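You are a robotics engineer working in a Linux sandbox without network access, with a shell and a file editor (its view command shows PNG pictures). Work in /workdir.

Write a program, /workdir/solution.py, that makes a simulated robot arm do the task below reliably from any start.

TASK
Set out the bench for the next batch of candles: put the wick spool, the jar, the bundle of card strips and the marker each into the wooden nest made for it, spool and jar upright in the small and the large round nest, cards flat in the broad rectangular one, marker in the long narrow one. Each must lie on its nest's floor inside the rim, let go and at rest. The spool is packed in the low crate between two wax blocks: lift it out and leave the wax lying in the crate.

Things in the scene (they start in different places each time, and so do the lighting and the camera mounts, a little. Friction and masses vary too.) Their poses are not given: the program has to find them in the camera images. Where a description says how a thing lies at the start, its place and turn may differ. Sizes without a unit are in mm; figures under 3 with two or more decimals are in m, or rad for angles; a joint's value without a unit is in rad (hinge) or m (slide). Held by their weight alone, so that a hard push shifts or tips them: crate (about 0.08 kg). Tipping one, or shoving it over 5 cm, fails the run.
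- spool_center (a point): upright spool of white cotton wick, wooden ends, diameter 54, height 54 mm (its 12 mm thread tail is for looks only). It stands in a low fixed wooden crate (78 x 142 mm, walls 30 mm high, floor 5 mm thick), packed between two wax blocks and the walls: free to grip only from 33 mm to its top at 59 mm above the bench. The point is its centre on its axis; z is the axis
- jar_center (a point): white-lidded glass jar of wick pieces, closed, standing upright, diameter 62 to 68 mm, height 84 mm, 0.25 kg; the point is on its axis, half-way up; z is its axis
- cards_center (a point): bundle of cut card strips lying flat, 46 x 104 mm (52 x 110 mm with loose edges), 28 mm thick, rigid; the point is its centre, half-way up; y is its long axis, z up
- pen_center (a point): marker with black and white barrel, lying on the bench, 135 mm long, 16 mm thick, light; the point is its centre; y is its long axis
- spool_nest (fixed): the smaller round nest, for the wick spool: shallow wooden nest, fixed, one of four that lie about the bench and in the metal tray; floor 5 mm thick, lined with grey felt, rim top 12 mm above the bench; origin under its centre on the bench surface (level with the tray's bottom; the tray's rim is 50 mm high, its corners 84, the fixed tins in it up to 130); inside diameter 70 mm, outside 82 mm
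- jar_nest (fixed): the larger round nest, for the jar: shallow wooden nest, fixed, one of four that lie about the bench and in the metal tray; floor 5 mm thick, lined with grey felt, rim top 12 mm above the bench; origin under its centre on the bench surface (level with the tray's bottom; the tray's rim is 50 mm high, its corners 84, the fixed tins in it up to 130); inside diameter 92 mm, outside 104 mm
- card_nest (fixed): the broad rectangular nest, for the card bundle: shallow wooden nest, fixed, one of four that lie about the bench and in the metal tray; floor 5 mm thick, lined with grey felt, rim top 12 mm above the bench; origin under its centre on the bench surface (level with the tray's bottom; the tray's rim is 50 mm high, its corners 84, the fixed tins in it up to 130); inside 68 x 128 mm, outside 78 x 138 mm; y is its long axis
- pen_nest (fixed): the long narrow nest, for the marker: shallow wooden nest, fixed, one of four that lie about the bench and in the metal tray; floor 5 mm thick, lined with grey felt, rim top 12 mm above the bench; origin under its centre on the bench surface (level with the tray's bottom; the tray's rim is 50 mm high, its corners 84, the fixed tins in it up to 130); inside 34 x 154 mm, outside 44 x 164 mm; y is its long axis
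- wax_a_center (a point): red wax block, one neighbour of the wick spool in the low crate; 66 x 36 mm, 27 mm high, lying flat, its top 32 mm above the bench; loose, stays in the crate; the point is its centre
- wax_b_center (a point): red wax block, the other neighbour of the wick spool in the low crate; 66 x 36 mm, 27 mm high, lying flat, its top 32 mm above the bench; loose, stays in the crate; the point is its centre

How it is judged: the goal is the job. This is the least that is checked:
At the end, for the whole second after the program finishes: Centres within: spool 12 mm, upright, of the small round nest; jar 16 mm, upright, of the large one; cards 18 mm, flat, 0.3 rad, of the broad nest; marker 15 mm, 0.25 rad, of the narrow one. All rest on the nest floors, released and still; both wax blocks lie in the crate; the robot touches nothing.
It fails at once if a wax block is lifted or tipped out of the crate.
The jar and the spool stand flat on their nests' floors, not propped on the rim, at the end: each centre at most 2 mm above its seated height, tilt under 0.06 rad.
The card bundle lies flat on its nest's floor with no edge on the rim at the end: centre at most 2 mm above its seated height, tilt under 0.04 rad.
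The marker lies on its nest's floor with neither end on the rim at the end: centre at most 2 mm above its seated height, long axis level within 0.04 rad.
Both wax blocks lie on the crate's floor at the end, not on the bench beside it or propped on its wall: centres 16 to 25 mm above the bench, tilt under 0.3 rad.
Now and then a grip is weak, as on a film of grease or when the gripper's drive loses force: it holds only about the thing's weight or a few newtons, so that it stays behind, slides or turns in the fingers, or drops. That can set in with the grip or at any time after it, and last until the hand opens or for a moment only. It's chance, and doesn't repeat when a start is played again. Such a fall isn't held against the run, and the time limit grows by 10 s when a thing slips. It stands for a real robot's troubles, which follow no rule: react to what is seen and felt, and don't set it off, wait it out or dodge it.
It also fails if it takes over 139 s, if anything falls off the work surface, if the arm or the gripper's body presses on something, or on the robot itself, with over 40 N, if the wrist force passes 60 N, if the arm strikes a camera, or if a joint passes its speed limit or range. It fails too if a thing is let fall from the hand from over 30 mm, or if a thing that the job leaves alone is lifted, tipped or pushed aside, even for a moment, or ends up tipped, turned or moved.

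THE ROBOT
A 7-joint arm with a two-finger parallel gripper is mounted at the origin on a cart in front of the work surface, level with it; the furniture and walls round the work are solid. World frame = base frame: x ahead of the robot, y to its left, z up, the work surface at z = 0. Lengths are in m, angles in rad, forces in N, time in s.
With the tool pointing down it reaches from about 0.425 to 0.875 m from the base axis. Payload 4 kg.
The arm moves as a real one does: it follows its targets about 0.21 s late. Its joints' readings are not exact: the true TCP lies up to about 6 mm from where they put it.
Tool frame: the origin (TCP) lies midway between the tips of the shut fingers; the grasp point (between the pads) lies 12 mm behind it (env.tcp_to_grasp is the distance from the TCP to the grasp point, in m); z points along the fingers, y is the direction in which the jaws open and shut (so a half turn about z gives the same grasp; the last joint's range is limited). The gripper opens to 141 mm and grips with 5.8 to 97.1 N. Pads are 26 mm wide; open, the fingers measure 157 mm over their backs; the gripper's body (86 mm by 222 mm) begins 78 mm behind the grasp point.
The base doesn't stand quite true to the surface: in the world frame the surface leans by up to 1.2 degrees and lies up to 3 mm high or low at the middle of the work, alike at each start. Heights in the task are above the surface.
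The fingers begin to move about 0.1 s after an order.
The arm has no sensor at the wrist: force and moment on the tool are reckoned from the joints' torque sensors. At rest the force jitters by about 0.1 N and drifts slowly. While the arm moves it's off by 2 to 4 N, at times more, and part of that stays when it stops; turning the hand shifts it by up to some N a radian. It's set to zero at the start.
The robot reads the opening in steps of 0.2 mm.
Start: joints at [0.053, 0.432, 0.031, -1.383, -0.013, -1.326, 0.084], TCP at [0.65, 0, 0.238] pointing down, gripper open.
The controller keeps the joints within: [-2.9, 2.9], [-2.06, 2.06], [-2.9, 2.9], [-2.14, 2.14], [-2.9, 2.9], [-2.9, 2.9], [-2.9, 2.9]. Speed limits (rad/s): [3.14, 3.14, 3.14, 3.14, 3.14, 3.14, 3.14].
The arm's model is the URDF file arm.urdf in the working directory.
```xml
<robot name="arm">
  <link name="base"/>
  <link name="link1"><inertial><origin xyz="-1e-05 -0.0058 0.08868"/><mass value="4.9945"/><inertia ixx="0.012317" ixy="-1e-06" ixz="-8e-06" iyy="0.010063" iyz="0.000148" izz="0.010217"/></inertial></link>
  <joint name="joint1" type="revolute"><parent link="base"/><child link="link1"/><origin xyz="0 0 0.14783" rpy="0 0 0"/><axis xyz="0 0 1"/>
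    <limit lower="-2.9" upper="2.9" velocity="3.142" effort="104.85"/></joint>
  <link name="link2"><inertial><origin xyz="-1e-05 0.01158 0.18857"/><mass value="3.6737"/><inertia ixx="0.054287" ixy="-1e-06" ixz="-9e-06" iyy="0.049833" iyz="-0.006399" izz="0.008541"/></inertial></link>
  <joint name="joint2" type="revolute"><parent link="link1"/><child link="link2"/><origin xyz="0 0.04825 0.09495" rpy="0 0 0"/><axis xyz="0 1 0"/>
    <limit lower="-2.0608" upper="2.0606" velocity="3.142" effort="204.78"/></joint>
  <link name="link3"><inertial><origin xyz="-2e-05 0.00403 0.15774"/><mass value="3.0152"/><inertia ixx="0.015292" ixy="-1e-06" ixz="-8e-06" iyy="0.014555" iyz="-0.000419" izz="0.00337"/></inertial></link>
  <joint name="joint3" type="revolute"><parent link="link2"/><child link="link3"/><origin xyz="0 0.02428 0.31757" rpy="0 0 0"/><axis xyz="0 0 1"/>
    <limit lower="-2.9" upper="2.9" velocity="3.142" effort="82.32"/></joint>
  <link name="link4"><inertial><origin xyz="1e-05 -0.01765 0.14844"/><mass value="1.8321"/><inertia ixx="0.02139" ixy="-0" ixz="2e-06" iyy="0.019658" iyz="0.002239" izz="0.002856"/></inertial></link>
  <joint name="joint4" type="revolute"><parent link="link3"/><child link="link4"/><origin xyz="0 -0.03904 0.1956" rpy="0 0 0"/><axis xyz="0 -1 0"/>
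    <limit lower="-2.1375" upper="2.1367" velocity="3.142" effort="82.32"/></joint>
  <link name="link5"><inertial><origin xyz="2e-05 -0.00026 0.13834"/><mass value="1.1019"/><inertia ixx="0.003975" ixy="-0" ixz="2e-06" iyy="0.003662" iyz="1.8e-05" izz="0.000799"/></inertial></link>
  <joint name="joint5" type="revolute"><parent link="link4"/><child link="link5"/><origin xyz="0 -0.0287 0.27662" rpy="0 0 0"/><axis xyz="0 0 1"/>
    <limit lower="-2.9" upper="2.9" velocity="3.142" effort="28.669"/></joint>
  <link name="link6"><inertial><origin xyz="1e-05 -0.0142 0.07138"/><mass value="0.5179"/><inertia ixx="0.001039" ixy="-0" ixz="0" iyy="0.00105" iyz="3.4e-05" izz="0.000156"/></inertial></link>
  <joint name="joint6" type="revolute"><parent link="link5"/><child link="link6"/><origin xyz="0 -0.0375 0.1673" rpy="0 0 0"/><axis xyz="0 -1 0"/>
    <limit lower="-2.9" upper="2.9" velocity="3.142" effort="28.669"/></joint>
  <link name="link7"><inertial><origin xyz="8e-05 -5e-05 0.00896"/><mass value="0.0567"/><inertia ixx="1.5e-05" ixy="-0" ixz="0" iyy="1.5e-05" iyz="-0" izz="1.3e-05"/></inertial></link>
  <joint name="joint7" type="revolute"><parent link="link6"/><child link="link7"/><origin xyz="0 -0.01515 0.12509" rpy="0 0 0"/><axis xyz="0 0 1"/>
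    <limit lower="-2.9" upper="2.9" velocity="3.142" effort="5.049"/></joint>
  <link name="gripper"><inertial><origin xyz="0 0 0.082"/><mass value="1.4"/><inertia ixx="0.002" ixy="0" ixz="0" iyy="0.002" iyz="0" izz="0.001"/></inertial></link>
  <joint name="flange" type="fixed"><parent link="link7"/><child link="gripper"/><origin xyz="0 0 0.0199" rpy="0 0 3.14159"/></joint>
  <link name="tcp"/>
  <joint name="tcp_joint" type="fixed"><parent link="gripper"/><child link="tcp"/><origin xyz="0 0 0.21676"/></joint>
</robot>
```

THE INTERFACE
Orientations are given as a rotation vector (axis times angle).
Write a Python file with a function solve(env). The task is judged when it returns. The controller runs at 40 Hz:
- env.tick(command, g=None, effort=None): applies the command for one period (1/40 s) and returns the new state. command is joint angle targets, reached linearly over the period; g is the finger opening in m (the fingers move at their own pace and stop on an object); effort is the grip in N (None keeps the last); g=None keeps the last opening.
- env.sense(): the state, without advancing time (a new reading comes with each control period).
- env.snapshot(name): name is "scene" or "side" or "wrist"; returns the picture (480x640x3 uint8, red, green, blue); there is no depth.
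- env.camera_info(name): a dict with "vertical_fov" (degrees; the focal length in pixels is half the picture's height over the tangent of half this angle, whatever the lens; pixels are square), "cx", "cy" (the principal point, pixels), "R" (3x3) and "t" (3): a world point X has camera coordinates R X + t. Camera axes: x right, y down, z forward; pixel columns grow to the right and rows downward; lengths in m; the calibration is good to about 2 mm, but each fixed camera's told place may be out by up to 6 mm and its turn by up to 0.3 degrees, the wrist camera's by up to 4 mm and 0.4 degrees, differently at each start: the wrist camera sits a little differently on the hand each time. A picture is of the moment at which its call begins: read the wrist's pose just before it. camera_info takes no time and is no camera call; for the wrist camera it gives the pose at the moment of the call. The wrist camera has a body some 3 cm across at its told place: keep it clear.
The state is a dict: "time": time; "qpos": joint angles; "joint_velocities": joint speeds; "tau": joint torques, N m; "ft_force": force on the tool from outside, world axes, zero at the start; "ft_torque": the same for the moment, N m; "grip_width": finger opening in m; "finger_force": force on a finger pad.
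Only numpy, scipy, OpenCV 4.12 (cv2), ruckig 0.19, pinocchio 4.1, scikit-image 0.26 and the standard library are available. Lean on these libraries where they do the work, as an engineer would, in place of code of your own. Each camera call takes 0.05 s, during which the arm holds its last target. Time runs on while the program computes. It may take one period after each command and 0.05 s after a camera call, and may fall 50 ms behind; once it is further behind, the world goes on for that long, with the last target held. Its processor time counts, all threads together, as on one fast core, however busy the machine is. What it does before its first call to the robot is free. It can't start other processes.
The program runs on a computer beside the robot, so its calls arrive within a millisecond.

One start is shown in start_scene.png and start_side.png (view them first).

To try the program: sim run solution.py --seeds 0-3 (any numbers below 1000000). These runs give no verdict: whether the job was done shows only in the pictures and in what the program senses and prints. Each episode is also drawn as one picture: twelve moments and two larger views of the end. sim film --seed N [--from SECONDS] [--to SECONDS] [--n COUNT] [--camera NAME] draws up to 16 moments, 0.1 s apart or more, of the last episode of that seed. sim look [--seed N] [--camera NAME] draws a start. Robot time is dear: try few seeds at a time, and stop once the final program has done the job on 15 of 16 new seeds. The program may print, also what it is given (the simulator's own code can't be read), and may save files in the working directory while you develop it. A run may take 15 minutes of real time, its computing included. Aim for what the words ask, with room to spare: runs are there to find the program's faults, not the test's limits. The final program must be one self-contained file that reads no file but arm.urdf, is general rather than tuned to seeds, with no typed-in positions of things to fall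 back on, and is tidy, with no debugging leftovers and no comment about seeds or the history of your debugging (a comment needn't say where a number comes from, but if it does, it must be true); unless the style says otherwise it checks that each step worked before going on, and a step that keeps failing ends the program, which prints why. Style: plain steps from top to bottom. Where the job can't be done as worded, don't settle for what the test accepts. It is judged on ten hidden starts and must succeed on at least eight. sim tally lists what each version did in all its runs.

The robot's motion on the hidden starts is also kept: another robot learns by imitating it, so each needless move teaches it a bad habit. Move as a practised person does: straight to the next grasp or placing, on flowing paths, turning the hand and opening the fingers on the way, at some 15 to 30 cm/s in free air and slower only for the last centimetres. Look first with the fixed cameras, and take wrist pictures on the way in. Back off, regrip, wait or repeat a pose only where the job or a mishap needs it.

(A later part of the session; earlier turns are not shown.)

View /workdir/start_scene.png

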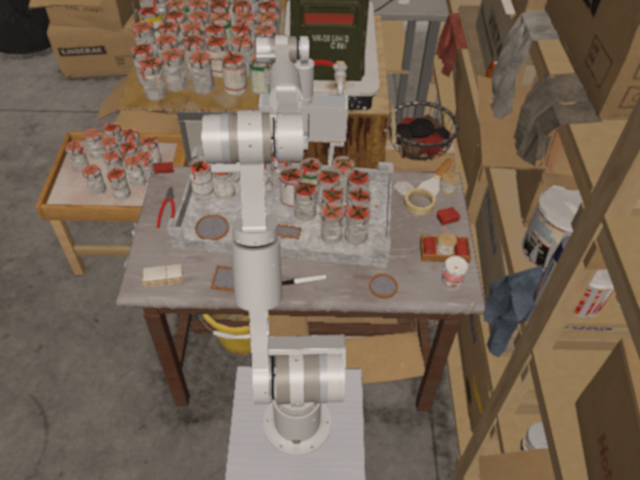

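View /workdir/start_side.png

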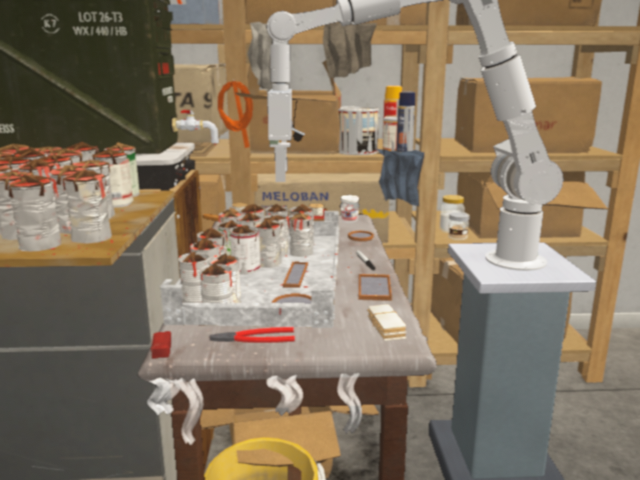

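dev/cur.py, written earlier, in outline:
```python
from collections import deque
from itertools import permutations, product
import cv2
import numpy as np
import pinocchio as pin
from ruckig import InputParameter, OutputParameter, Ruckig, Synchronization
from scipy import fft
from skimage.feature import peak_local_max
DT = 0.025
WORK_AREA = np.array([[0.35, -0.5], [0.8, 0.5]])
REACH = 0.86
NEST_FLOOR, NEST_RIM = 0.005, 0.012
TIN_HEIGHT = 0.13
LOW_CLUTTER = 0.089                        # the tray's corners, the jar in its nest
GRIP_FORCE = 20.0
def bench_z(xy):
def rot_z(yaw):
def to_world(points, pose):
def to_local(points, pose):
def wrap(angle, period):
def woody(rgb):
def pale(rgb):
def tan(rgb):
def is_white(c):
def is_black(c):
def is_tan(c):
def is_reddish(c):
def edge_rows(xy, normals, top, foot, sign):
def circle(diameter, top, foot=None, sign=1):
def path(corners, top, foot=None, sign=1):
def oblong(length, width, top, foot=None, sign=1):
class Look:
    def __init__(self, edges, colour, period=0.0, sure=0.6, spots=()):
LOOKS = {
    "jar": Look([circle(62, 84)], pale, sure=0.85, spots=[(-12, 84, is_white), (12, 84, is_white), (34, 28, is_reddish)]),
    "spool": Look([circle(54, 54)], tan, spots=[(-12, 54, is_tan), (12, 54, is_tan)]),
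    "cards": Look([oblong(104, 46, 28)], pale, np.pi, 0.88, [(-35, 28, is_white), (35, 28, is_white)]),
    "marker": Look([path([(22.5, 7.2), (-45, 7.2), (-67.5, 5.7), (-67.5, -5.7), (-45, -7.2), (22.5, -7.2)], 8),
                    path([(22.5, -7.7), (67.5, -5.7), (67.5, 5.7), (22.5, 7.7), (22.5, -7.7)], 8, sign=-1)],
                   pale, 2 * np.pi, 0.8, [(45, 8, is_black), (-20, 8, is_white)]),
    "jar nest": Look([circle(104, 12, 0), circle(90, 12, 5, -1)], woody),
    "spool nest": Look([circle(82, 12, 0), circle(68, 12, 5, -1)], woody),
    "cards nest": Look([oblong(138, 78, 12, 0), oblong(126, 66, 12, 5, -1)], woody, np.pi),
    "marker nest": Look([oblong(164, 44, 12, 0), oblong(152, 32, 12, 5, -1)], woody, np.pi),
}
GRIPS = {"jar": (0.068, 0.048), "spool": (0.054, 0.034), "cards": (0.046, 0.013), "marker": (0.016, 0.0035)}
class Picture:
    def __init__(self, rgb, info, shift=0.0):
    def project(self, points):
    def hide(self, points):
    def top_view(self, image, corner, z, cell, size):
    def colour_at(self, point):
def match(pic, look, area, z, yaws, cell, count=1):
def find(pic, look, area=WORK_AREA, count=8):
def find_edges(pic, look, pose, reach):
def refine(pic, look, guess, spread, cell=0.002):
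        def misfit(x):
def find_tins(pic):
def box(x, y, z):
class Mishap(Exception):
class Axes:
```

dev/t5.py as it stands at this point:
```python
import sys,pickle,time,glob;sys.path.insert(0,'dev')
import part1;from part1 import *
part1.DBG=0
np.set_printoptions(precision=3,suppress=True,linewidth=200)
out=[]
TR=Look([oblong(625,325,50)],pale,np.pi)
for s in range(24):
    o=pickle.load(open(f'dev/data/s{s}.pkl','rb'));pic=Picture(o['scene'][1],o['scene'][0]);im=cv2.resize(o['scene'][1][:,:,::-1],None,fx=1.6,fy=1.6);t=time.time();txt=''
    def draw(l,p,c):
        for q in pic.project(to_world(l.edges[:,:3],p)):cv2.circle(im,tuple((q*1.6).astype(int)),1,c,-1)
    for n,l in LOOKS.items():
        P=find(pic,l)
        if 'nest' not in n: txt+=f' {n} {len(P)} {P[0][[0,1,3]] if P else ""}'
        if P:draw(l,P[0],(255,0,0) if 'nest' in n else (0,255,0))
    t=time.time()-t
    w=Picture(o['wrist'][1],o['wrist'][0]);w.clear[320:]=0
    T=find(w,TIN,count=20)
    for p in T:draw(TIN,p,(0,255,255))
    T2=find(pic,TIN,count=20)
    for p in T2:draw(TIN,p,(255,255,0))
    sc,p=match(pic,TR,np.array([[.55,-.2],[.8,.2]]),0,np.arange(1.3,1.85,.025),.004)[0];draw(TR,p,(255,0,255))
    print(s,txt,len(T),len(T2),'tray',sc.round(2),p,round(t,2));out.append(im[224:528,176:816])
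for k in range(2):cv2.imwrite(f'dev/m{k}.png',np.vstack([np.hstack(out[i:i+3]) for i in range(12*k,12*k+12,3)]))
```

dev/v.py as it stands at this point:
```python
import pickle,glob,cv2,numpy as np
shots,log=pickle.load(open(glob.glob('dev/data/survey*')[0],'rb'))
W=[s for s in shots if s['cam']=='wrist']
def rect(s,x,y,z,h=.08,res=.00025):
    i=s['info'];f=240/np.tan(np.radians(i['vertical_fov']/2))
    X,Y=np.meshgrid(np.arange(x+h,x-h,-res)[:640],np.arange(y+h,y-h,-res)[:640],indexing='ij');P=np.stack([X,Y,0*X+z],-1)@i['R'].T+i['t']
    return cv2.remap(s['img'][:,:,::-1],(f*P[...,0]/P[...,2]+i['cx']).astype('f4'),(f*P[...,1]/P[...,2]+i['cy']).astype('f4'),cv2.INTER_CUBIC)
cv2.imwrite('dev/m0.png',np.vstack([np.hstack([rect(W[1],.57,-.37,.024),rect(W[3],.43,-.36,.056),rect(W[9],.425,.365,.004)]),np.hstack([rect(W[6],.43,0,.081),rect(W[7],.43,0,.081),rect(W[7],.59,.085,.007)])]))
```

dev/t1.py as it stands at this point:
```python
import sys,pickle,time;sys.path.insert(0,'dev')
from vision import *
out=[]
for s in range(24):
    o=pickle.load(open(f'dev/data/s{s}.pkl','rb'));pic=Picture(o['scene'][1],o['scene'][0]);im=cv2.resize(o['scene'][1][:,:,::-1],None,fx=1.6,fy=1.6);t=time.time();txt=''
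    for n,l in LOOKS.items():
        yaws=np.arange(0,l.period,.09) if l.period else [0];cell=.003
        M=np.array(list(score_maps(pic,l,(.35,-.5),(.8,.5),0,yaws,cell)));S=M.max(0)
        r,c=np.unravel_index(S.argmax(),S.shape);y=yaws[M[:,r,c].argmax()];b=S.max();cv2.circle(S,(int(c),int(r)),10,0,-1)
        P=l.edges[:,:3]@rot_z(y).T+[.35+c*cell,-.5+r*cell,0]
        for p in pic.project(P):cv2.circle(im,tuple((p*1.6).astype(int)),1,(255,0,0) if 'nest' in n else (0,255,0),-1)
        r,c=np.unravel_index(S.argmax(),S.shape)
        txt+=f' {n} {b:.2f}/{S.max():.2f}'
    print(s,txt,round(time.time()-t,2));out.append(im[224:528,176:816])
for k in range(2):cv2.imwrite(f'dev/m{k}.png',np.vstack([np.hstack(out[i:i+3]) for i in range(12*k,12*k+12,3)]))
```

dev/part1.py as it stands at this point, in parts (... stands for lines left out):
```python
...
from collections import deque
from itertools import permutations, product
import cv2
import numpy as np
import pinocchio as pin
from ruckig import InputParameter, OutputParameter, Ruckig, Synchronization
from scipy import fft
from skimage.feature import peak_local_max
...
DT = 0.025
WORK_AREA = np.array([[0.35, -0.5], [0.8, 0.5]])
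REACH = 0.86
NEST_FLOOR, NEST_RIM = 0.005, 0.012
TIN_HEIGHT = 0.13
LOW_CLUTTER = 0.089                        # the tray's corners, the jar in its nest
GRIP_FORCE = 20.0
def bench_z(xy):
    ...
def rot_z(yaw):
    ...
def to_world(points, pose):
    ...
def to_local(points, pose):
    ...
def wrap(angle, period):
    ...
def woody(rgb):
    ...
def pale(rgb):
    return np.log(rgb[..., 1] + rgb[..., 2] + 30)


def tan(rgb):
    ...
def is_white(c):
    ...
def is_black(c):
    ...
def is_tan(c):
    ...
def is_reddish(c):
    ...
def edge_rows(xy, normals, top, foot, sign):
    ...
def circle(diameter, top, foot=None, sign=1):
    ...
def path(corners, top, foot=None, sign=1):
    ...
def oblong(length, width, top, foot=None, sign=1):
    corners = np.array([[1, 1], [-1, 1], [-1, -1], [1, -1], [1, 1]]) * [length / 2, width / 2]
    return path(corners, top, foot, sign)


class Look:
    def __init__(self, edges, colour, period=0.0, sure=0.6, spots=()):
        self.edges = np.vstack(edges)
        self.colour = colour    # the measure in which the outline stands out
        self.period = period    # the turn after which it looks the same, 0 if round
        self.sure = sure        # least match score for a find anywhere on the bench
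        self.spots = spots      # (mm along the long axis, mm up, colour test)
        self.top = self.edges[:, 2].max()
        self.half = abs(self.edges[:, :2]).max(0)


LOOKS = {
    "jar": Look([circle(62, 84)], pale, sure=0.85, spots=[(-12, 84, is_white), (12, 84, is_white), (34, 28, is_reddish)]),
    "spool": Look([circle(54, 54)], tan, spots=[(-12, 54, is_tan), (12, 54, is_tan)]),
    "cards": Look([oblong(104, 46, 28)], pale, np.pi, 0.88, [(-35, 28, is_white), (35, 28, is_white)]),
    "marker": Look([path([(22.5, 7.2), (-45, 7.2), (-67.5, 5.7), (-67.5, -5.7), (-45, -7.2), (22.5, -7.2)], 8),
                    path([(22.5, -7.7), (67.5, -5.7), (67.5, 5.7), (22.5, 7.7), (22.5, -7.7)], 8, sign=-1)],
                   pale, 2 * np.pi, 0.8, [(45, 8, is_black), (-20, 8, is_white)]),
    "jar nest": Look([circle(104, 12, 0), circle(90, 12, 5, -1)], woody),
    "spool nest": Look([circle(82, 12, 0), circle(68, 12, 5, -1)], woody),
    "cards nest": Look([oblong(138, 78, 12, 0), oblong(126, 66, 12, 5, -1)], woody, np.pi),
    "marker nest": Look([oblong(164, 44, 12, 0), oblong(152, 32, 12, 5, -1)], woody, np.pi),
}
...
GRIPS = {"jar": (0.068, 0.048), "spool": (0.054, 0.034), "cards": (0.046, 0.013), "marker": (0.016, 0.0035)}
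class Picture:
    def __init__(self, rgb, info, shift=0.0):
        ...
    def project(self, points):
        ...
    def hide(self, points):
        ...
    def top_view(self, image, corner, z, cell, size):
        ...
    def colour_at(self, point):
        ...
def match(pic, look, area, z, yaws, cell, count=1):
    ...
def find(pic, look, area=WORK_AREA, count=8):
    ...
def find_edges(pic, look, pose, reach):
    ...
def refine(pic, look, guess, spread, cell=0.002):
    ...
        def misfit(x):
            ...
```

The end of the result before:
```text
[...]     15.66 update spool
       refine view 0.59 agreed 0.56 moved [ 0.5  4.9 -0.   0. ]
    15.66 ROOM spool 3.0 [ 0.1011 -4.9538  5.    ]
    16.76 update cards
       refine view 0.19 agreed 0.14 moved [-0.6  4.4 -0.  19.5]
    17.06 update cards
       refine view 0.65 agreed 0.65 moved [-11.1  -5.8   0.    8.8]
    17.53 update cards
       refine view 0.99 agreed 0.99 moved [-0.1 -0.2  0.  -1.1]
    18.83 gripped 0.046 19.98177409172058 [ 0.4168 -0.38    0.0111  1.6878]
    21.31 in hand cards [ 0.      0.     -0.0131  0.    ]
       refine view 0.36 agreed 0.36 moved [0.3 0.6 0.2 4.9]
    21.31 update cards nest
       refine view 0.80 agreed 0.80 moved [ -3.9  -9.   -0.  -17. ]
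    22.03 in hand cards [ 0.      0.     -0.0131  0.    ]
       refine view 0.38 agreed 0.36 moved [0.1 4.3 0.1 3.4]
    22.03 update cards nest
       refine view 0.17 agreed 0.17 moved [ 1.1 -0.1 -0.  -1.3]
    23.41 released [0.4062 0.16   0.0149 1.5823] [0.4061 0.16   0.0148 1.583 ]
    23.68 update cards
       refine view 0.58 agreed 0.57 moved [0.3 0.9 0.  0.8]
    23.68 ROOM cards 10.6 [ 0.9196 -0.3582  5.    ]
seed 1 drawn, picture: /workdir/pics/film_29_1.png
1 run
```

```bash
cd /workdir; cat > dev/shots.py <<'E'
import sys,pickle,cv2,numpy as np
S,L=pickle.load(open(f'dev/data/run_{sys.argv[1]}.pkl','rb'))
a,b=(float(x) for x in sys.argv[2:4])
ims=[]
for s in S:
    if s['cam']=='wrist' and a<=s['s']['time']<=b:
        im=s['img'][:360,80:560,::-1].copy();cv2.putText(im,'%.2f'%s['s']['time'],(5,20),0,.7,(0,255,255),2)
        for uv in s.get('fits',[]):
            for p in uv[::2]:cv2.circle(im,(int(round(p[0]))-80,int(round(p[1]))),1,(0,255,0),-1)
        ims.append(im)
ims=ims[:16]
while len(ims)%4:ims.append(ims[0]*0)
cv2.imwrite('dev/m0.png',np.vstack([np.hstack(ims[i:i+4]) for i in range(0,len(ims),4)]))
E
python dev/shots.py 4469516 1 30
python - <<'E'
import sys,pickle;sys.path.insert(0,'dev')
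import part1;from part1 import *
np.set_printoptions(precision=2,suppress=True,linewidth=200)
for s in range(24):
    o=pickle.load(open(f'dev/data/s{s}.pkl','rb'));pic=Picture(o['scene'][1],o['scene'][0])
    sur=np.median(pic.top_view(pic.rgb,WORK_AREA[0],0,.02,(22,50)).reshape(-1,3),0);R=[]
    for sc,p in match(pic,LOOKS['jar'],WORK_AREA,-.005,[0],.003,6):
        if sc<.85 or not is_white(pic.colour_at(p[:3]+[0,.012,.084])/sur):continue
        d=pic.eye-p[:3];p[3]=np.arctan2(d[1],d[0]);c=[pic.colour_at(to_world(np.array([.034,0,h]),p))/sur for h in (.02,.03,.04,.05)]
        R.append((p[:2],np.array([k[0]/k[1] for k in c])))
    print(s,R)
E
```

View /workdir/dev/m0.png

```text
0 [(array([ 0.42, -0.  ]), array([1.04, 1.08, 1.05, 1.34], dtype=float32)), (array([ 0.72, -0.3 ]), array([1.02, 1.02, 1.02, 1.04], dtype=float32))]
1 [(array([ 0.42, -0.07]), array([1.07, 1.06, 1.06, 1.4 ], dtype=float32)), (array([ 0.73, -0.3 ]), array([0.99, 0.99, 1.  , 1.02], dtype=float32))]
2 [(array([ 0.56, -0.43]), array([1.11, 1.22, 1.2 , 1.47], dtype=float32)), (array([ 0.72, -0.29]), array([1.  , 1.  , 1.  , 1.02], dtype=float32))]
3 [(array([0.42, 0.36]), array([1.06, 1.14, 1.21, 1.2 ], dtype=float32)), (array([ 0.73, -0.3 ]), array([1.02, 1.02, 1.03, 1.05], dtype=float32))]
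4 [(array([ 0.6 , -0.35]), array([1.16, 1.22, 1.24, 1.43], dtype=float32)), (array([ 0.72, -0.3 ]), array([1.01, 1.01, 1.01, 1.03], dtype=float32))]
5 [(array([ 0.57, -0.33]), array([1.22, 1.27, 1.26, 1.65], dtype=float32)), (array([ 0.73, -0.3 ]), array([1.01, 1.01, 1.01, 1.03], dtype=float32))]
6 [(array([ 0.55, -0.42]), array([1.15, 1.18, 1.25, 1.28], dtype=float32)), (array([ 0.74, -0.29]), array([1.  , 1.  , 1.01, 1.03], dtype=float32))]
7 [(array([ 0.48, -0.32]), array([1.14, 1.21, 1.27, 1.34], dtype=float32)), (array([ 0.72, -0.3 ]), array([1.01, 1.01, 1.01, 1.03], dtype=float32)), (array([0.4 , 0.03]), array([1., 1., 1., 1.], dtype=float32))]
8 [(array([0.43, 0.02]), array([1.14, 1.22, 1.2 , 1.51], dtype=float32)), (array([ 0.74, -0.31]), array([1.  , 1.  , 1.  , 1.02], dtype=float32))]
9 [(array([0.41, 0.37]), array([1.12, 1.23, 1.19, 1.55], dtype=float32)), (array([ 0.73, -0.29]), array([1.  , 1.  , 1.01, 1.03], dtype=float32))]
10 [(array([ 0.57, -0.37]), array([1.09, 1.08, 1.06, 1.41], dtype=float32)), (array([ 0.73, -0.3 ]), array([1.01, 1.01, 1.02, 1.03], dtype=float32))]
11 [(array([0.41, 0.36]), array([1.07, 1.16, 1.26, 1.33], dtype=float32)), (array([ 0.72, -0.3 ]), array([1.02, 1.02, 1.02, 1.04], dtype=float32))]
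12 [(array([ 0.43, -0.36]), array([1.17, 1.25, 1.42, 1.75], dtype=float32)), (array([ 0.73, -0.3 ]), array([1.01, 1.01, 1.01, 1.03], dtype=float32))]
13 [(array([ 0.73, -0.3 ]), array([1.  , 1.  , 1.  , 1.03], dtype=float32)), (array([ 0.43, -0.35]), array([1.08, 1.37, 1.42, 1.6 ], dtype=float32)), (array([ 0.4 , -0.07]), array([0.98, 0.98, 0.98, 1.  ], dtype=float32))]
14 [(array([0.44, 0.02]), array([1.09, 1.26, 1.29, 1.38], dtype=float32)), (array([ 0.73, -0.29]), array([1.01, 1.01, 1.01, 1.03], dtype=float32))]
15 [(array([0.44, 0.03]), array([1.07, 1.12, 1.07, 1.41], dtype=float32)), (array([ 0.72, -0.3 ]), array([1.01, 1.  , 1.01, 1.03], dtype=float32))]
16 [(array([0.41, 0.39]), array([1.17, 1.13, 1.14, 1.66], dtype=float32)), (array([ 0.72, -0.3 ]), array([0.99, 0.99, 1.  , 1.02], dtype=float32))]
17 [(array([ 0.45, -0.45]), array([1.15, 1.34, 1.27, 1.56], dtype=float32)), (array([ 0.73, -0.29]), array([0.98, 0.98, 0.99, 1.01], dtype=float32))]
18 [(array([ 0.4 , -0.37]), array([1.06, 1.12, 1.09, 1.38], dtype=float32)), (array([ 0.73, -0.3 ]), array([1.01, 1.01, 1.02, 1.04], dtype=float32))]
19 [(array([ 0.39, -0.36]), array([1.07, 1.23, 1.29, 1.31], dtype=float32)), (array([ 0.72, -0.3 ]), array([1.  , 1.  , 1.  , 1.02], dtype=float32))]
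20 [(array([ 0.41, -0.33]), array([1.06, 1.08, 1.05, 1.32], dtype=float32)), (array([ 0.73, -0.31]), array([1.02, 1.02, 1.02, 1.04], dtype=float32))]
21 [(array([0.43, 0.35]), array([1.12, 1.3 , 1.33, 1.66], dtype=float32)), (array([ 0.73, -0.3 ]), array([1.  , 1.  , 1.01, 1.03], dtype=float32))]
22 [(array([ 0.56, -0.37]), array([1.13, 1.21, 1.2 , 1.37], dtype=float32)), (array([ 0.71, -0.3 ]), array([1.  , 1.  , 1.01, 1.03], dtype=float32))]
23 [(array([ 0.45, -0.45]), array([1.08, 1.06, 1.06, 1.41], dtype=float32)), (array([ 0.73, -0.3 ]), array([1.02, 1.02, 1.02, 1.04], dtype=float32))]
```

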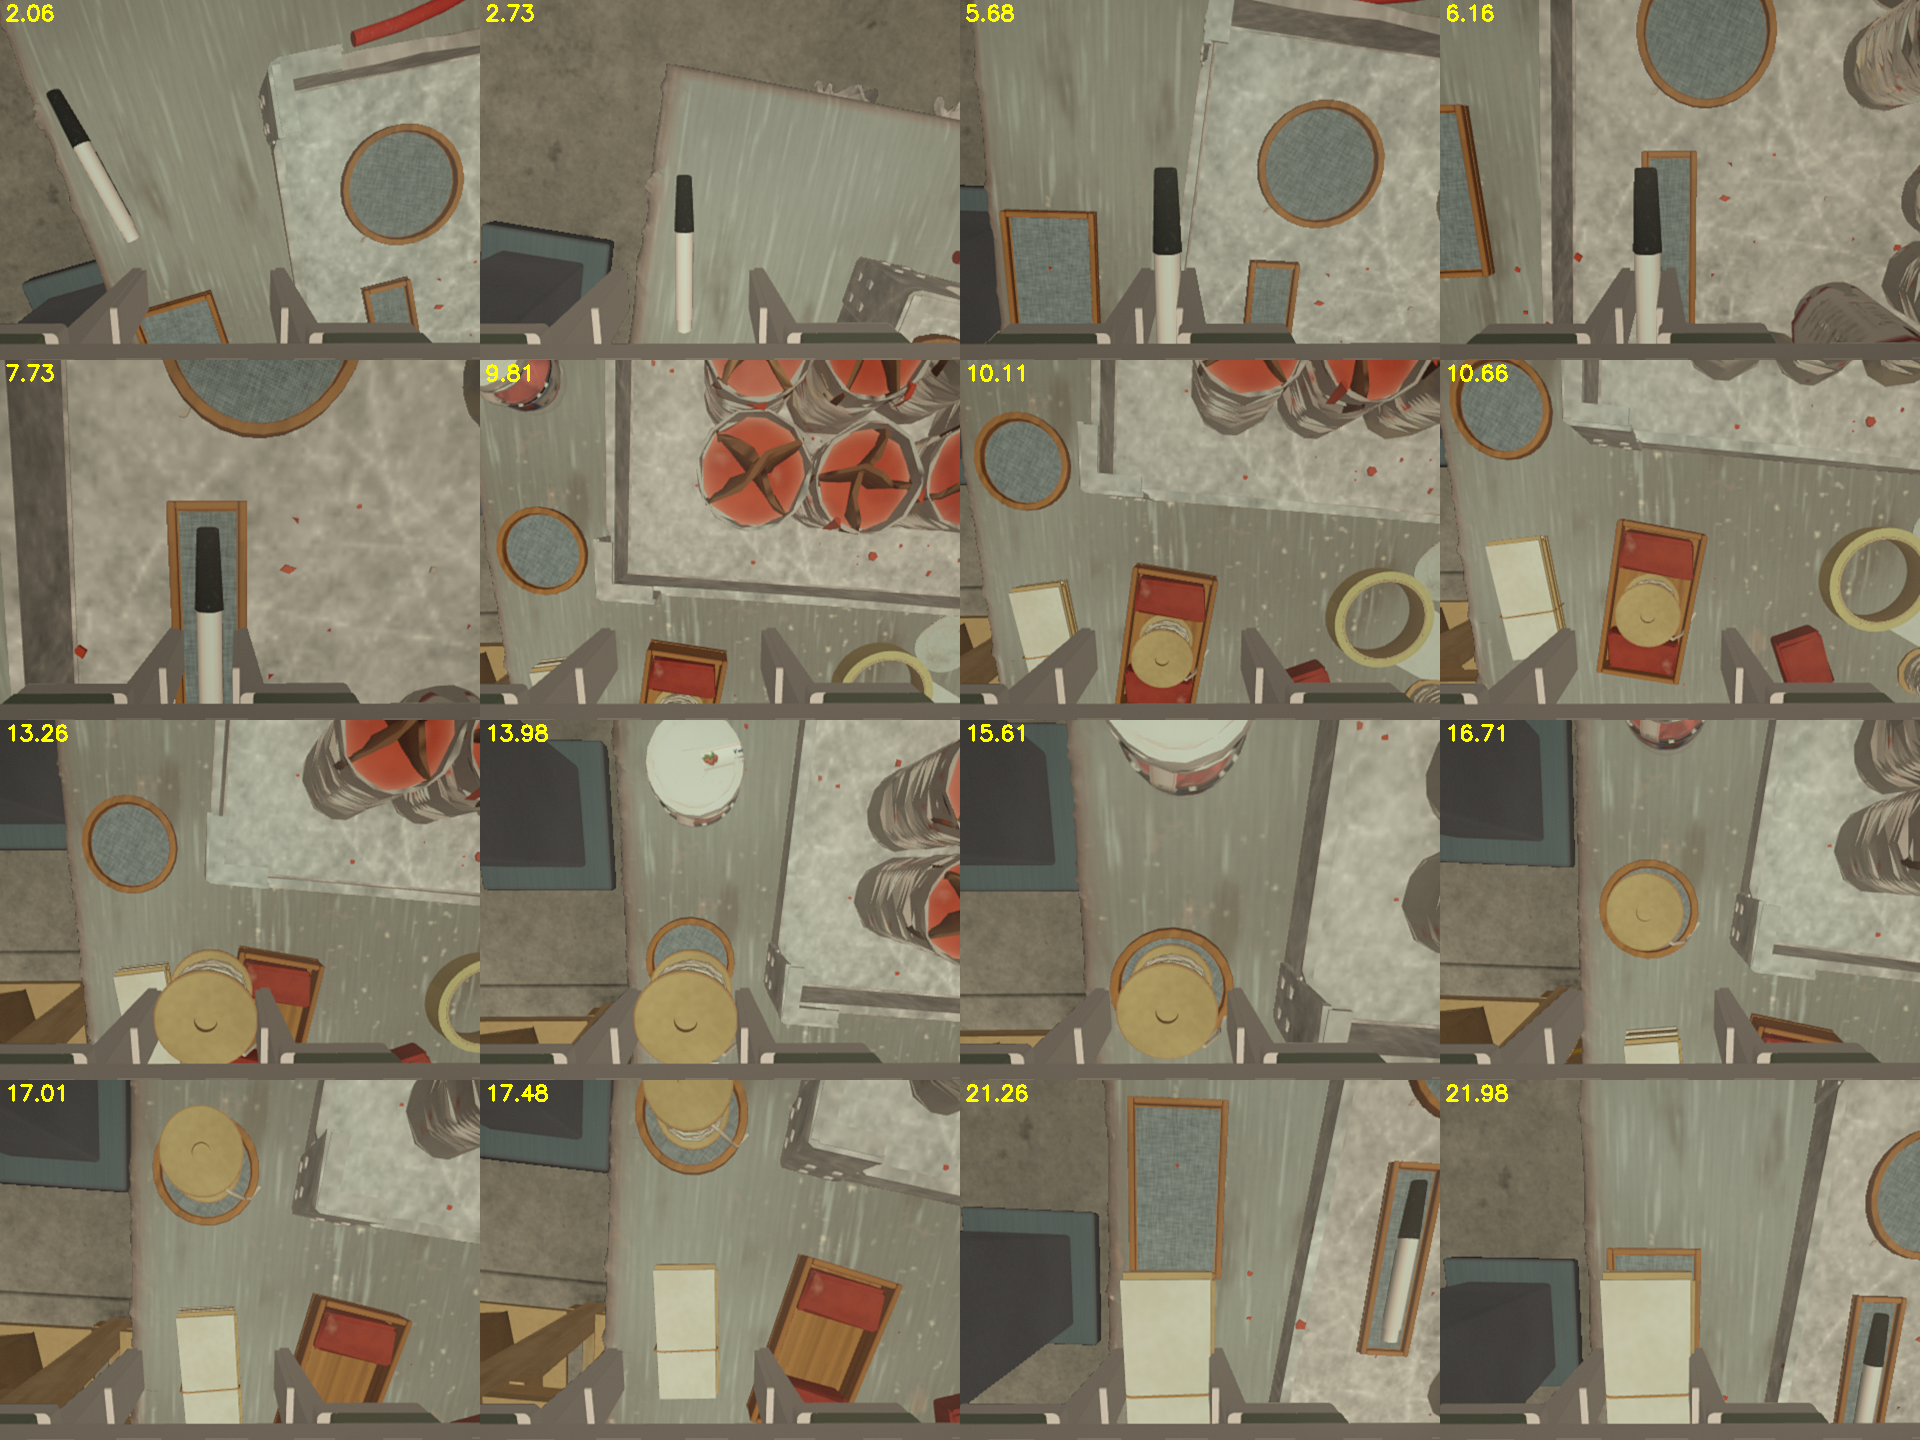

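```bash
cd /workdir; sed -i 's/(34, 28, is_reddish)/(34, 50, is_reddish)/' dev/part1.py; cat > dev/t7.py <<'E'
import sys,pickle;sys.path.insert(0,'dev')
import cur;from cur import *
S,L=pickle.load(open('dev/data/run_4469516.pkl','rb'))
def get(t):
    s=min(S,key=lambda s:abs(s['s']['time']-t));pic=Picture(s['img'],s['info'],s['shift']);hand=s['hand'];gap=s['s']['grip_width']/2
    pic.clear[322:]=0
    for side in (-1, 1): pic.hide(to_world(box((-0.015, 0.015), side * np.array([gap - 0.001, gap + 0.013]), (-0.002, 0.09)),hand))
    return pic,hand
ims=[]
for t,n,g,sp in [(15.61,'spool',None,(.022,.022,1e-5,.1)),(13.98,'spool',(0,0,-.034),(.006,.006,.009,.04)),(6.16,'marker',(0,0,-.0036),(.006,.006,.009,.04)),(21.98,'cards',(0,0,-.013),(.006,.006,.009,.04)),(10.66,'spool',np.array([.5273,-.3862,-.0036,0]),(.005,.005,1e-5,.1)),(2.73,'marker',np.array([.3875,.3619,-.0036,1.7237]),(.005,.005,1e-5,.1))]:
    pic,hand=get(t);print(hand)
    g=np.array([.4063,-.2182,.0027,0]) if g is None else np.r_[to_world(np.array(g),hand),hand[3]] if len(g)==3 else g
    p=refine(pic,LOOKS[n],g,sp);p=g if p is None else p
    im=cv2.resize((pic.rgb*(.6+.4*pic.clear[...,None])).astype('u1')[:,:,::-1],None,fx=3,fy=3,interpolation=cv2.INTER_CUBIC)
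    for q,c in ((g,(0,0,255)),(p,(0,255,0))):
        for u in pic.project(to_world(LOOKS[n].edges[:,:3],q)):cv2.circle(im,tuple(((u+.5)*3).astype(int)),1,c,-1)
    ims.append(im[450:1080,560:1160])
cv2.imwrite('dev/m0.png',np.vstack([np.hstack(ims[:3]),np.hstack(ims[3:])]))
E
python dev/t7.py
```

View /workdir/dev/m0.png

```text
[ 0.4063 -0.2181  0.037   1.5712]
   refine view 0.61 agreed 0.52 moved [ 0.5  4.8 -0.   0. ]
[ 0.4138 -0.2131  0.1331  1.5761]
   refine view 0.30 agreed 0.26 moved [-0.2  0.9  0.   0. ]
[0.5894 0.115  0.0991 1.5515]
   refine view 0.41 agreed 0.40 moved [0.5 1.  7.1 1.5]
[0.4099 0.1661 0.1105 1.5914]
   refine view 0.38 agreed 0.36 moved [ 0.1  4.3 -0.   3.5]
[ 0.535  -0.379   0.1385  1.5719]
   refine view 1.00 agreed 0.93 moved [-0.2 -0.1  0.   0. ]
[0.3962 0.3729 0.0974 1.7474]
   refine view 0.91 agreed 0.86 moved [-0.1  0.1 -0.   0.9]
```

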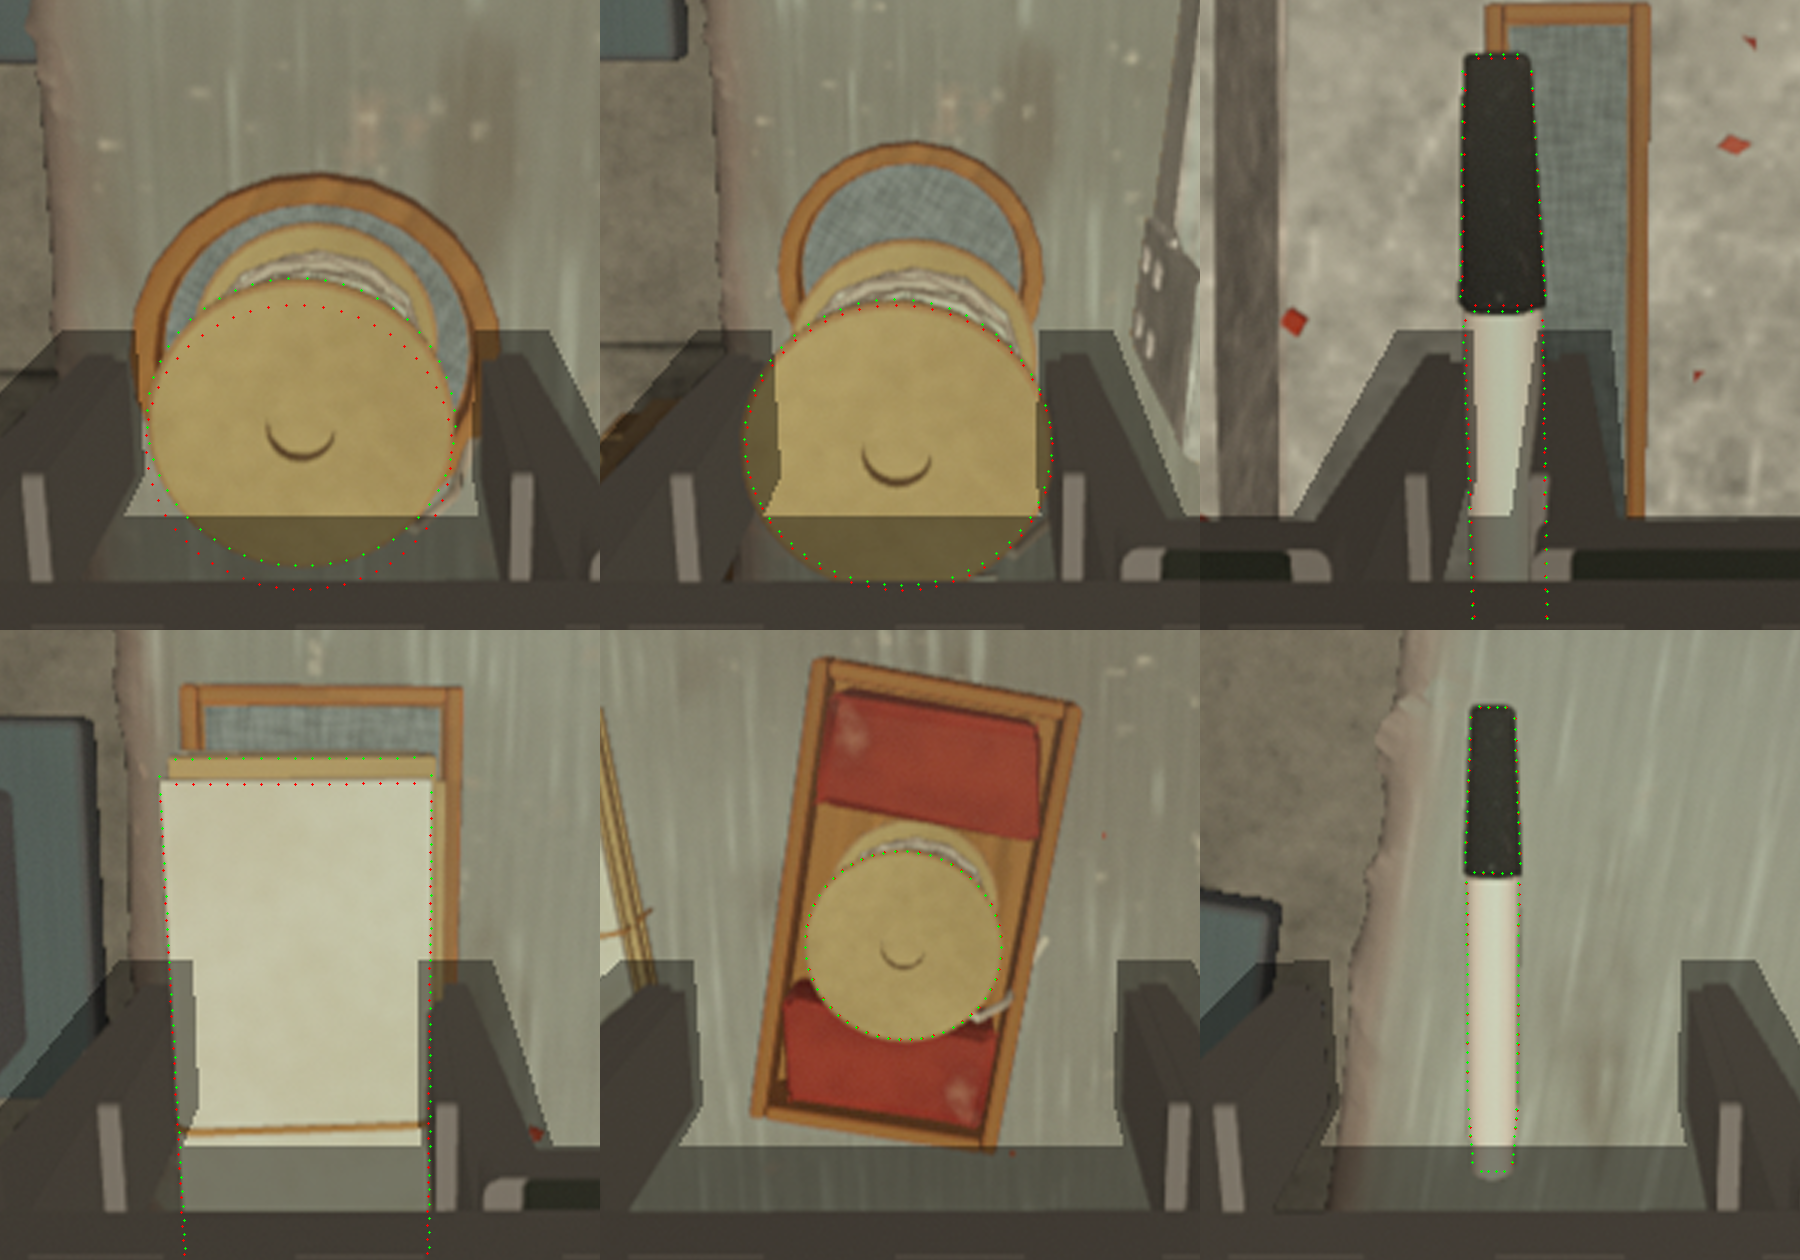

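```bash
cd /workdir; python - <<'E'
s=open('dev/part1.py').read()
s=s.replace("np.log(rgb[..., 1] + rgb[..., 2] + 30)","np.log(rgb[..., 2] + 15)")
a=s.index('    "marker": Look(');b=s.index("                   pale, 2 * np.pi")
s=s[:a]+'''    "marker": Look([path([(22.5, 7.2), (-45, 7.2), (-67.5, 5.7)], 8), path([(-67.5, 5), (-67.5, -5)], 13),
                    path([(-67.5, -5.7), (-45, -7.2), (22.5, -7.2)], 8), path([(22.5, -5), (22.5, 5)], 15),
                    path([(22.5, -7.7), (67.5, -5.7), (67.5, 5.7), (22.5, 7.7)], 8, sign=-1)],
'''+s[b:]
s=s.replace("self.top = self.edges[:, 2].max()","self.top = np.median(self.edges[:, 2])")
open('dev/part1.py','w').write(s)
E
cat dev/part1.py dev/part2.py dev/dbg.py > dev/cur.py; python dev/t7.py; cat > dev/t8.py <<'E'
exec(open('dev/t7.py').read().split('ims=[]')[0])
for t in (16.71,17.01):
    pic,h=get(t);print(refine(pic,LOOKS['spool'],np.array([.4063,-.2182,.0027,0]),(.02,.02,1e-5,.1)),refine(pic,LOOKS['spool nest'],np.array([.4063,-.2182,-.0023,0]),(.02,.02,1e-5,.1)))
print(L[(L[:,0]>14.9)&(L[:,0]<15.9)][:,:14])
E
python dev/t8.py; sed -i 's/^TR=.*//; /sc,p=match/d; /T=find/d; /T2/d; /in T:/d' dev/t5.py; sed -i 's/^for k in range(2)/    print(s,txt)\nfor k in range(0)/' dev/t5.py; python dev/t5.py
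```

```text
[ 0.4063 -0.2181  0.037   1.5712]
   refine view 0.61 agreed 0.52 moved [ 0.5  4.8 -0.   0. ]
[ 0.4138 -0.2131  0.1331  1.5761]
   refine view 0.30 agreed 0.26 moved [-0.2  0.9  0.   0. ]
[0.5894 0.115  0.0991 1.5515]
   refine view 0.40 agreed 0.40 moved [0.2 1.2 2.7 1.6]
[0.4099 0.1661 0.1105 1.5914]
   refine view 0.36 agreed 0.36 moved [0.3 0.7 0.1 4.9]
[ 0.535  -0.379   0.1385  1.5719]
   refine view 1.00 agreed 0.93 moved [-0.2 -0.1  0.   0. ]
[0.3962 0.3729 0.0974 1.7474]
   refine view 0.92 agreed 0.88 moved [-0.2  0.4 -0.   0.2]
   refine view 1.00 agreed 1.00 moved [ 0.2  4.5 -0.   0. ]
   refine view 1.00 agreed 0.87 moved [-0.6  0.6 -0.   0. ]
[ 0.4065 -0.2137  0.0027  0.    ] [ 0.4057 -0.2176 -0.0023  0.    ]
   refine view 1.00 agreed 0.80 moved [-0.2  4.1 -0.   0. ]
   refine view 1.00 agreed 0.72 moved [-1.1  1.1 -0.   0. ]
[ 0.4061 -0.2141  0.0027  0.    ] [ 0.4052 -0.2171 -0.0023  0.    ]
[[14.9083  0.4061 -0.2182  0.037   1.5708  0.4061 -0.2191  0.0402  1.5691  1.1375  8.7533 -0.4663  0.0537 19.9552]
 [14.9333  0.4061 -0.2182  0.0369  1.5708  0.4061 -0.219   0.0399  1.5693  1.0719  8.8472 -0.4818  0.0537 19.9554]
 [14.9583  0.4061 -0.2182  0.0368  1.5708  0.4061 -0.2189  0.0395  1.5694  1.1475  8.7256 -0.5812  0.0537 19.9552]
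 [14.9833  0.4061 -0.2182  0.0368  1.5708  0.406  -0.2188  0.0391  1.5695  1.3016  8.5678 -0.6139  0.0537 19.9552]
 [15.0083  0.4061 -0.2182  0.0368  1.5708  0.406  -0.2187  0.0387  1.5696  1.2375  8.3487 -0.6937  0.0537 19.9553]
 [15.0333  0.4061 -0.2182  0.0368  1.5708  0.406  -0.2187  0.0384  1.5698  1.2465  8.4182 -0.7523  0.0537 19.9554]
 [15.0583  0.4061 -0.2182  0.0368  1.5708  0.406  -0.2186  0.0381  1.5699  1.1918  8.5365 -0.8299  0.0537 19.9551]
 [15.0833  0.4061 -0.2182  0.0368  1.5708  0.406  -0.2185  0.0379  1.57    1.2232  8.3221 -0.7575  0.0537 19.9554]
 [15.1083  0.4061 -0.2182  0.0368  1.5708  0.406  -0.2185  0.0377  1.5701  1.1506  8.1005 -0.5795  0.0537 19.9552]
 [15.1333  0.4061 -0.2182  0.0368  1.5708  0.406  -0.2184  0.0375  1.5703  1.128   8.1566 -0.4924  0.0537 19.9554]
 [15.1583  0.4061 -0.2182  0.0368  1.5708  0.406  -0.2184  0.0374  1.5704  1.0684  8.1888 -0.5733  0.0537 19.955 ]
 [15.1833  0.4061 -0.2182  0.0368  1.5708  0.4061 -0.2183  0.0373  1.5705  1.1319  8.1665 -0.5822  0.0537 19.9552]
 [15.2083  0.4061 -0.2182  0.0368  1.5708  0.4061 -0.2183  0.0372  1.5706  1.0027  8.2089 -0.0715  0.0546  0.    ]
 [15.2333  0.4061 -0.2182  0.0368  1.5708  0.4061 -0.2183  0.0372  1.5707  1.1095  8.2048  0.043   0.0567  0.    ]
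 [15.2583  0.4061 -0.2182  0.0368  1.5708  0.4062 -0.2183  0.0371  1.5708  1.2595  8.1743 -0.0314  0.0594  0.    ]
 [15.2833  0.4061 -0.2182  0.0368  1.5708  0.4062 -0.2183  0.0371  1.5709  1.12    8.2387 -0.0647  0.0624  0.    ]
 [15.3083  0.4061 -0.2182  0.0368  1.5708  0.4062 -0.2182  0.0371  1.5709  1.1084  8.282  -0.0622  0.0646  0.    ]
 [15.3333  0.4061 -0.2182  0.0368  1.5708  0.4063 -0.2182  0.037   1.571   1.1399  8.1963 -0.0498  0.0659  0.    ]
 [15.3583  0.4061 -0.2182  0.0368  1.5708  0.4063 -0.2182  0.037   1.571   1.2     8.1809  0.0084  0.0666  0.    ]
 [15.3833  0.4061 -0.2182  0.0368  1.5708  0.4063 -0.2182  0.037   1.571   1.2116  8.1605  0.0231  0.0672  0.    ]
 [15.4083  0.4061 -0.2182  0.0369  1.5708  0.4063 -0.2182  0.037   1.5711  1.174   8.1993 -0.0072  0.0673  0.    ]
 [15.4333  0.4061 -0.2182  0.0369  1.5708  0.4063 -0.2182  0.037   1.5711  1.2028  8.1842  0.0786  0.0675  0.    ]
 [15.4583  0.4061 -0.2182  0.0372  1.5708  0.4063 -0.2182  0.037   1.5711  1.2074  8.1471  0.0219  0.0675  0.    ]
 [15.4833  0.4061 -0.2182  0.0377  1.5708  0.4063 -0.2182  0.037   1.5711  1.194   8.152  -0.0129  0.0677  0.    ]
 [15.5083  0.4061 -0.2182  0.0385  1.5708  0.4063 -0.2182  0.037   1.5711  1.1735  8.192  -0.0117  0.0677  0.    ]
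 [15.5333  0.4061 -0.2182  0.0397  1.5708  0.4063 -0.2182  0.037   1.5711  1.1858  8.157  -0.0097  0.0677  0.    ]
 [15.5583  0.4061 -0.2182  0.0413  1.5708  0.4063 -0.2181  0.037   1.5711  1.1906  8.089  -0.0146  0.0677  0.    ]
 [15.5833  0.4061 -0.2182  0.0435  1.5708  0.4063 -0.2181  0.037   1.5712  1.1027  8.0641 -0.0706  0.0677  0.    ]
 [15.6083  0.4061 -0.2182  0.0493  1.5708  0.4063 -0.2181  0.037   1.5712  1.1563  8.1228 -0.0574  0.0677  0.    ]
 [15.6833  0.4061 -0.2182  0.0615  1.5708  0.4056 -0.2181  0.0379  1.5699  1.3735  8.2774 -1.3078  0.0677  0.    ]
 [15.7583  0.4061 -0.2182  0.0714  1.5708  0.4037 -0.2175  0.0423  1.5695  0.8601  8.646  -2.0241  0.0677  0.    ]
 [15.7833  0.4061 -0.2182  0.0766  1.5708  0.403  -0.2169  0.0448  1.5696  0.8198  8.5263 -1.2901  0.0677  0.    ]
 [15.8083  0.4061 -0.2182  0.0819  1.5708  0.4028 -0.2167  0.0475  1.5695  0.7575  8.3934 -2.4818  0.0677  0.    ]
 [15.8333  0.4061 -0.2182  0.0872  1.5708  0.4029 -0.2168  0.0507  1.5695  0.3366  8.3365 -2.381   0.0677  0.    ]
 [15.8583  0.4061 -0.2182  0.0924  1.5708  0.4032 -0.2169  0.0544  1.5696 -0.2027  8.319  -1.6648  0.0677  0.    ]
 [15.8833  0.4061 -0.2182  0.0974  1.5708  0.4036 -0.217   0.0585  1.5698  0.3793  8.2052 -0.9669  0.0677  0.    ]]
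0  jar 1 [ 0.422 -0.002 -3.095] spool 1 [ 0.431 -0.353  2.864] cards 1 [ 0.569 -0.374  1.68 ] marker 1 [0.425 0.364 1.76 ]
1  jar 1 [ 0.425 -0.065  3.11 ] spool 1 [ 0.539 -0.377  2.851] cards 1 [ 0.428 -0.374  1.68 ] marker 1 [0.392 0.373 1.76 ]
2  jar 1 [ 0.557 -0.434  2.83 ] spool 1 [ 0.455 -0.374  2.853] cards 1 [0.44  0.385 1.44 ] marker 1 [ 0.455 -0.08   1.52 ]
3  jar 1 [ 0.419  0.358 -2.777] spool 1 [ 0.44  -0.002 -3.106] cards 1 [ 0.575 -0.38   1.68 ] marker 1 [ 0.431 -0.359  1.92 ]
4  jar 1 [ 0.602 -0.353  2.881] spool 1 [ 0.413  0.358 -2.783] cards 1 [ 0.5   -0.452  1.6  ] marker 1 [ 0.458 -0.014  1.44 ]
5  jar 1 [ 0.569 -0.326  2.892] spool 1 [ 0.446 -0.41   2.794] cards 0  marker 1 [0.425 0.379 1.68 ]
6  jar 1 [ 0.548 -0.425  2.807] spool 1 [ 0.437  0.448 -2.719] cards 1 [ 0.404 -0.404  1.36 ] marker 1 [0.446 0.007 1.92 ]
7  jar 1 [ 0.476 -0.317  2.902] spool 1 [ 0.425  0.409 -2.739] cards 1 [0.443 0.007 1.44 ] marker 0 
8  jar 1 [ 0.431  0.016 -3.095] spool 1 [ 0.44   0.415 -2.749] cards 1 [ 0.503 -0.389  1.6  ] marker 1 [ 0.593 -0.383  1.52 ]
9  jar 1 [ 0.41   0.373 -2.781] spool 1 [ 0.5   -0.392  2.823] cards 1 [ 0.404 -0.353  1.52 ] marker 1 [ 0.452 -0.008  1.68 ]
10  jar 1 [ 0.566 -0.374  2.864] spool 1 [ 0.437  0.013 -3.102] cards 1 [0.425 0.373 1.68 ] marker 1 [ 0.422 -0.356  1.68 ]
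11  jar 1 [ 0.413  0.361 -2.789] spool 1 [ 0.431  0.001 -3.115] cards 1 [ 0.41  -0.356  1.36 ] marker 1 [ 0.566 -0.377  1.92 ]
12  jar 1 [ 0.431 -0.359  2.841] spool 1 [ 0.587 -0.374  2.866] cards 1 [0.431 0.364 1.44 ] marker 1 [ 0.431 -0.011  1.36 ]
13  jar 1 [ 0.431 -0.35   2.85 ] spool 1 [ 0.455  0.361 -2.79 ] cards 1 [ 0.434 -0.095  1.28 ] marker 0 
14  jar 1 [ 0.443  0.019 -3.091] spool 1 [ 0.563 -0.389  2.851] cards 1 [0.473 0.448 1.36 ] marker 1 [ 0.446 -0.404  1.52 ]
15  jar 1 [ 0.44   0.034 -3.076] spool 1 [ 0.443  0.427 -2.739] cards 1 [ 0.407 -0.356  1.52 ] marker 1 [ 0.545 -0.35   1.2  ]
16  jar 1 [ 0.407  0.394 -2.732] spool 1 [ 0.431 -0.389  2.838] cards 1 [ 0.533 -0.365  1.52 ] marker 1 [0.461 0.007 1.6  ]
17  jar 1 [ 0.455 -0.449  2.781] spool 1 [ 0.557 -0.359  2.88 ] cards 1 [0.419 0.424 1.76 ] marker 1 [0.431 0.022 1.44 ]
18  jar 1 [ 0.404 -0.368  2.83 ] spool 1 [ 0.554 -0.359  2.875] cards 1 [0.467 0.364 1.36 ] marker 1 [0.434 0.001 1.92 ]
19  jar 1 [ 0.392 -0.365  2.846] spool 1 [ 0.524 -0.383  2.864] cards 1 [ 0.428 -0.026  1.76 ] marker 1 [0.443 0.406 1.68 ]
20  jar 1 [ 0.407 -0.335  2.87 ] spool 1 [ 0.539 -0.368  2.873] cards 1 [0.431 0.322 1.44 ] marker 1 [ 0.437 -0.08   1.84 ]
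21  jar 1 [ 0.428  0.355 -2.785] spool 1 [ 0.434 -0.359  2.851] cards 1 [ 0.443 -0.002  1.36 ] marker 1 [ 0.587 -0.377  1.6  ]
22  jar 1 [ 0.563 -0.368  2.866] spool 1 [ 0.404  0.361 -2.789] cards 1 [ 0.419 -0.359  1.6  ] marker 1 [0.419 0.007 1.76 ]
23  jar 1 [ 0.449 -0.446  2.795] spool 1 [ 0.428 -0.065  3.132] cards 1 [0.464 0.301 1.68 ] marker 1 [ 0.536 -0.347  2.08 ]
```

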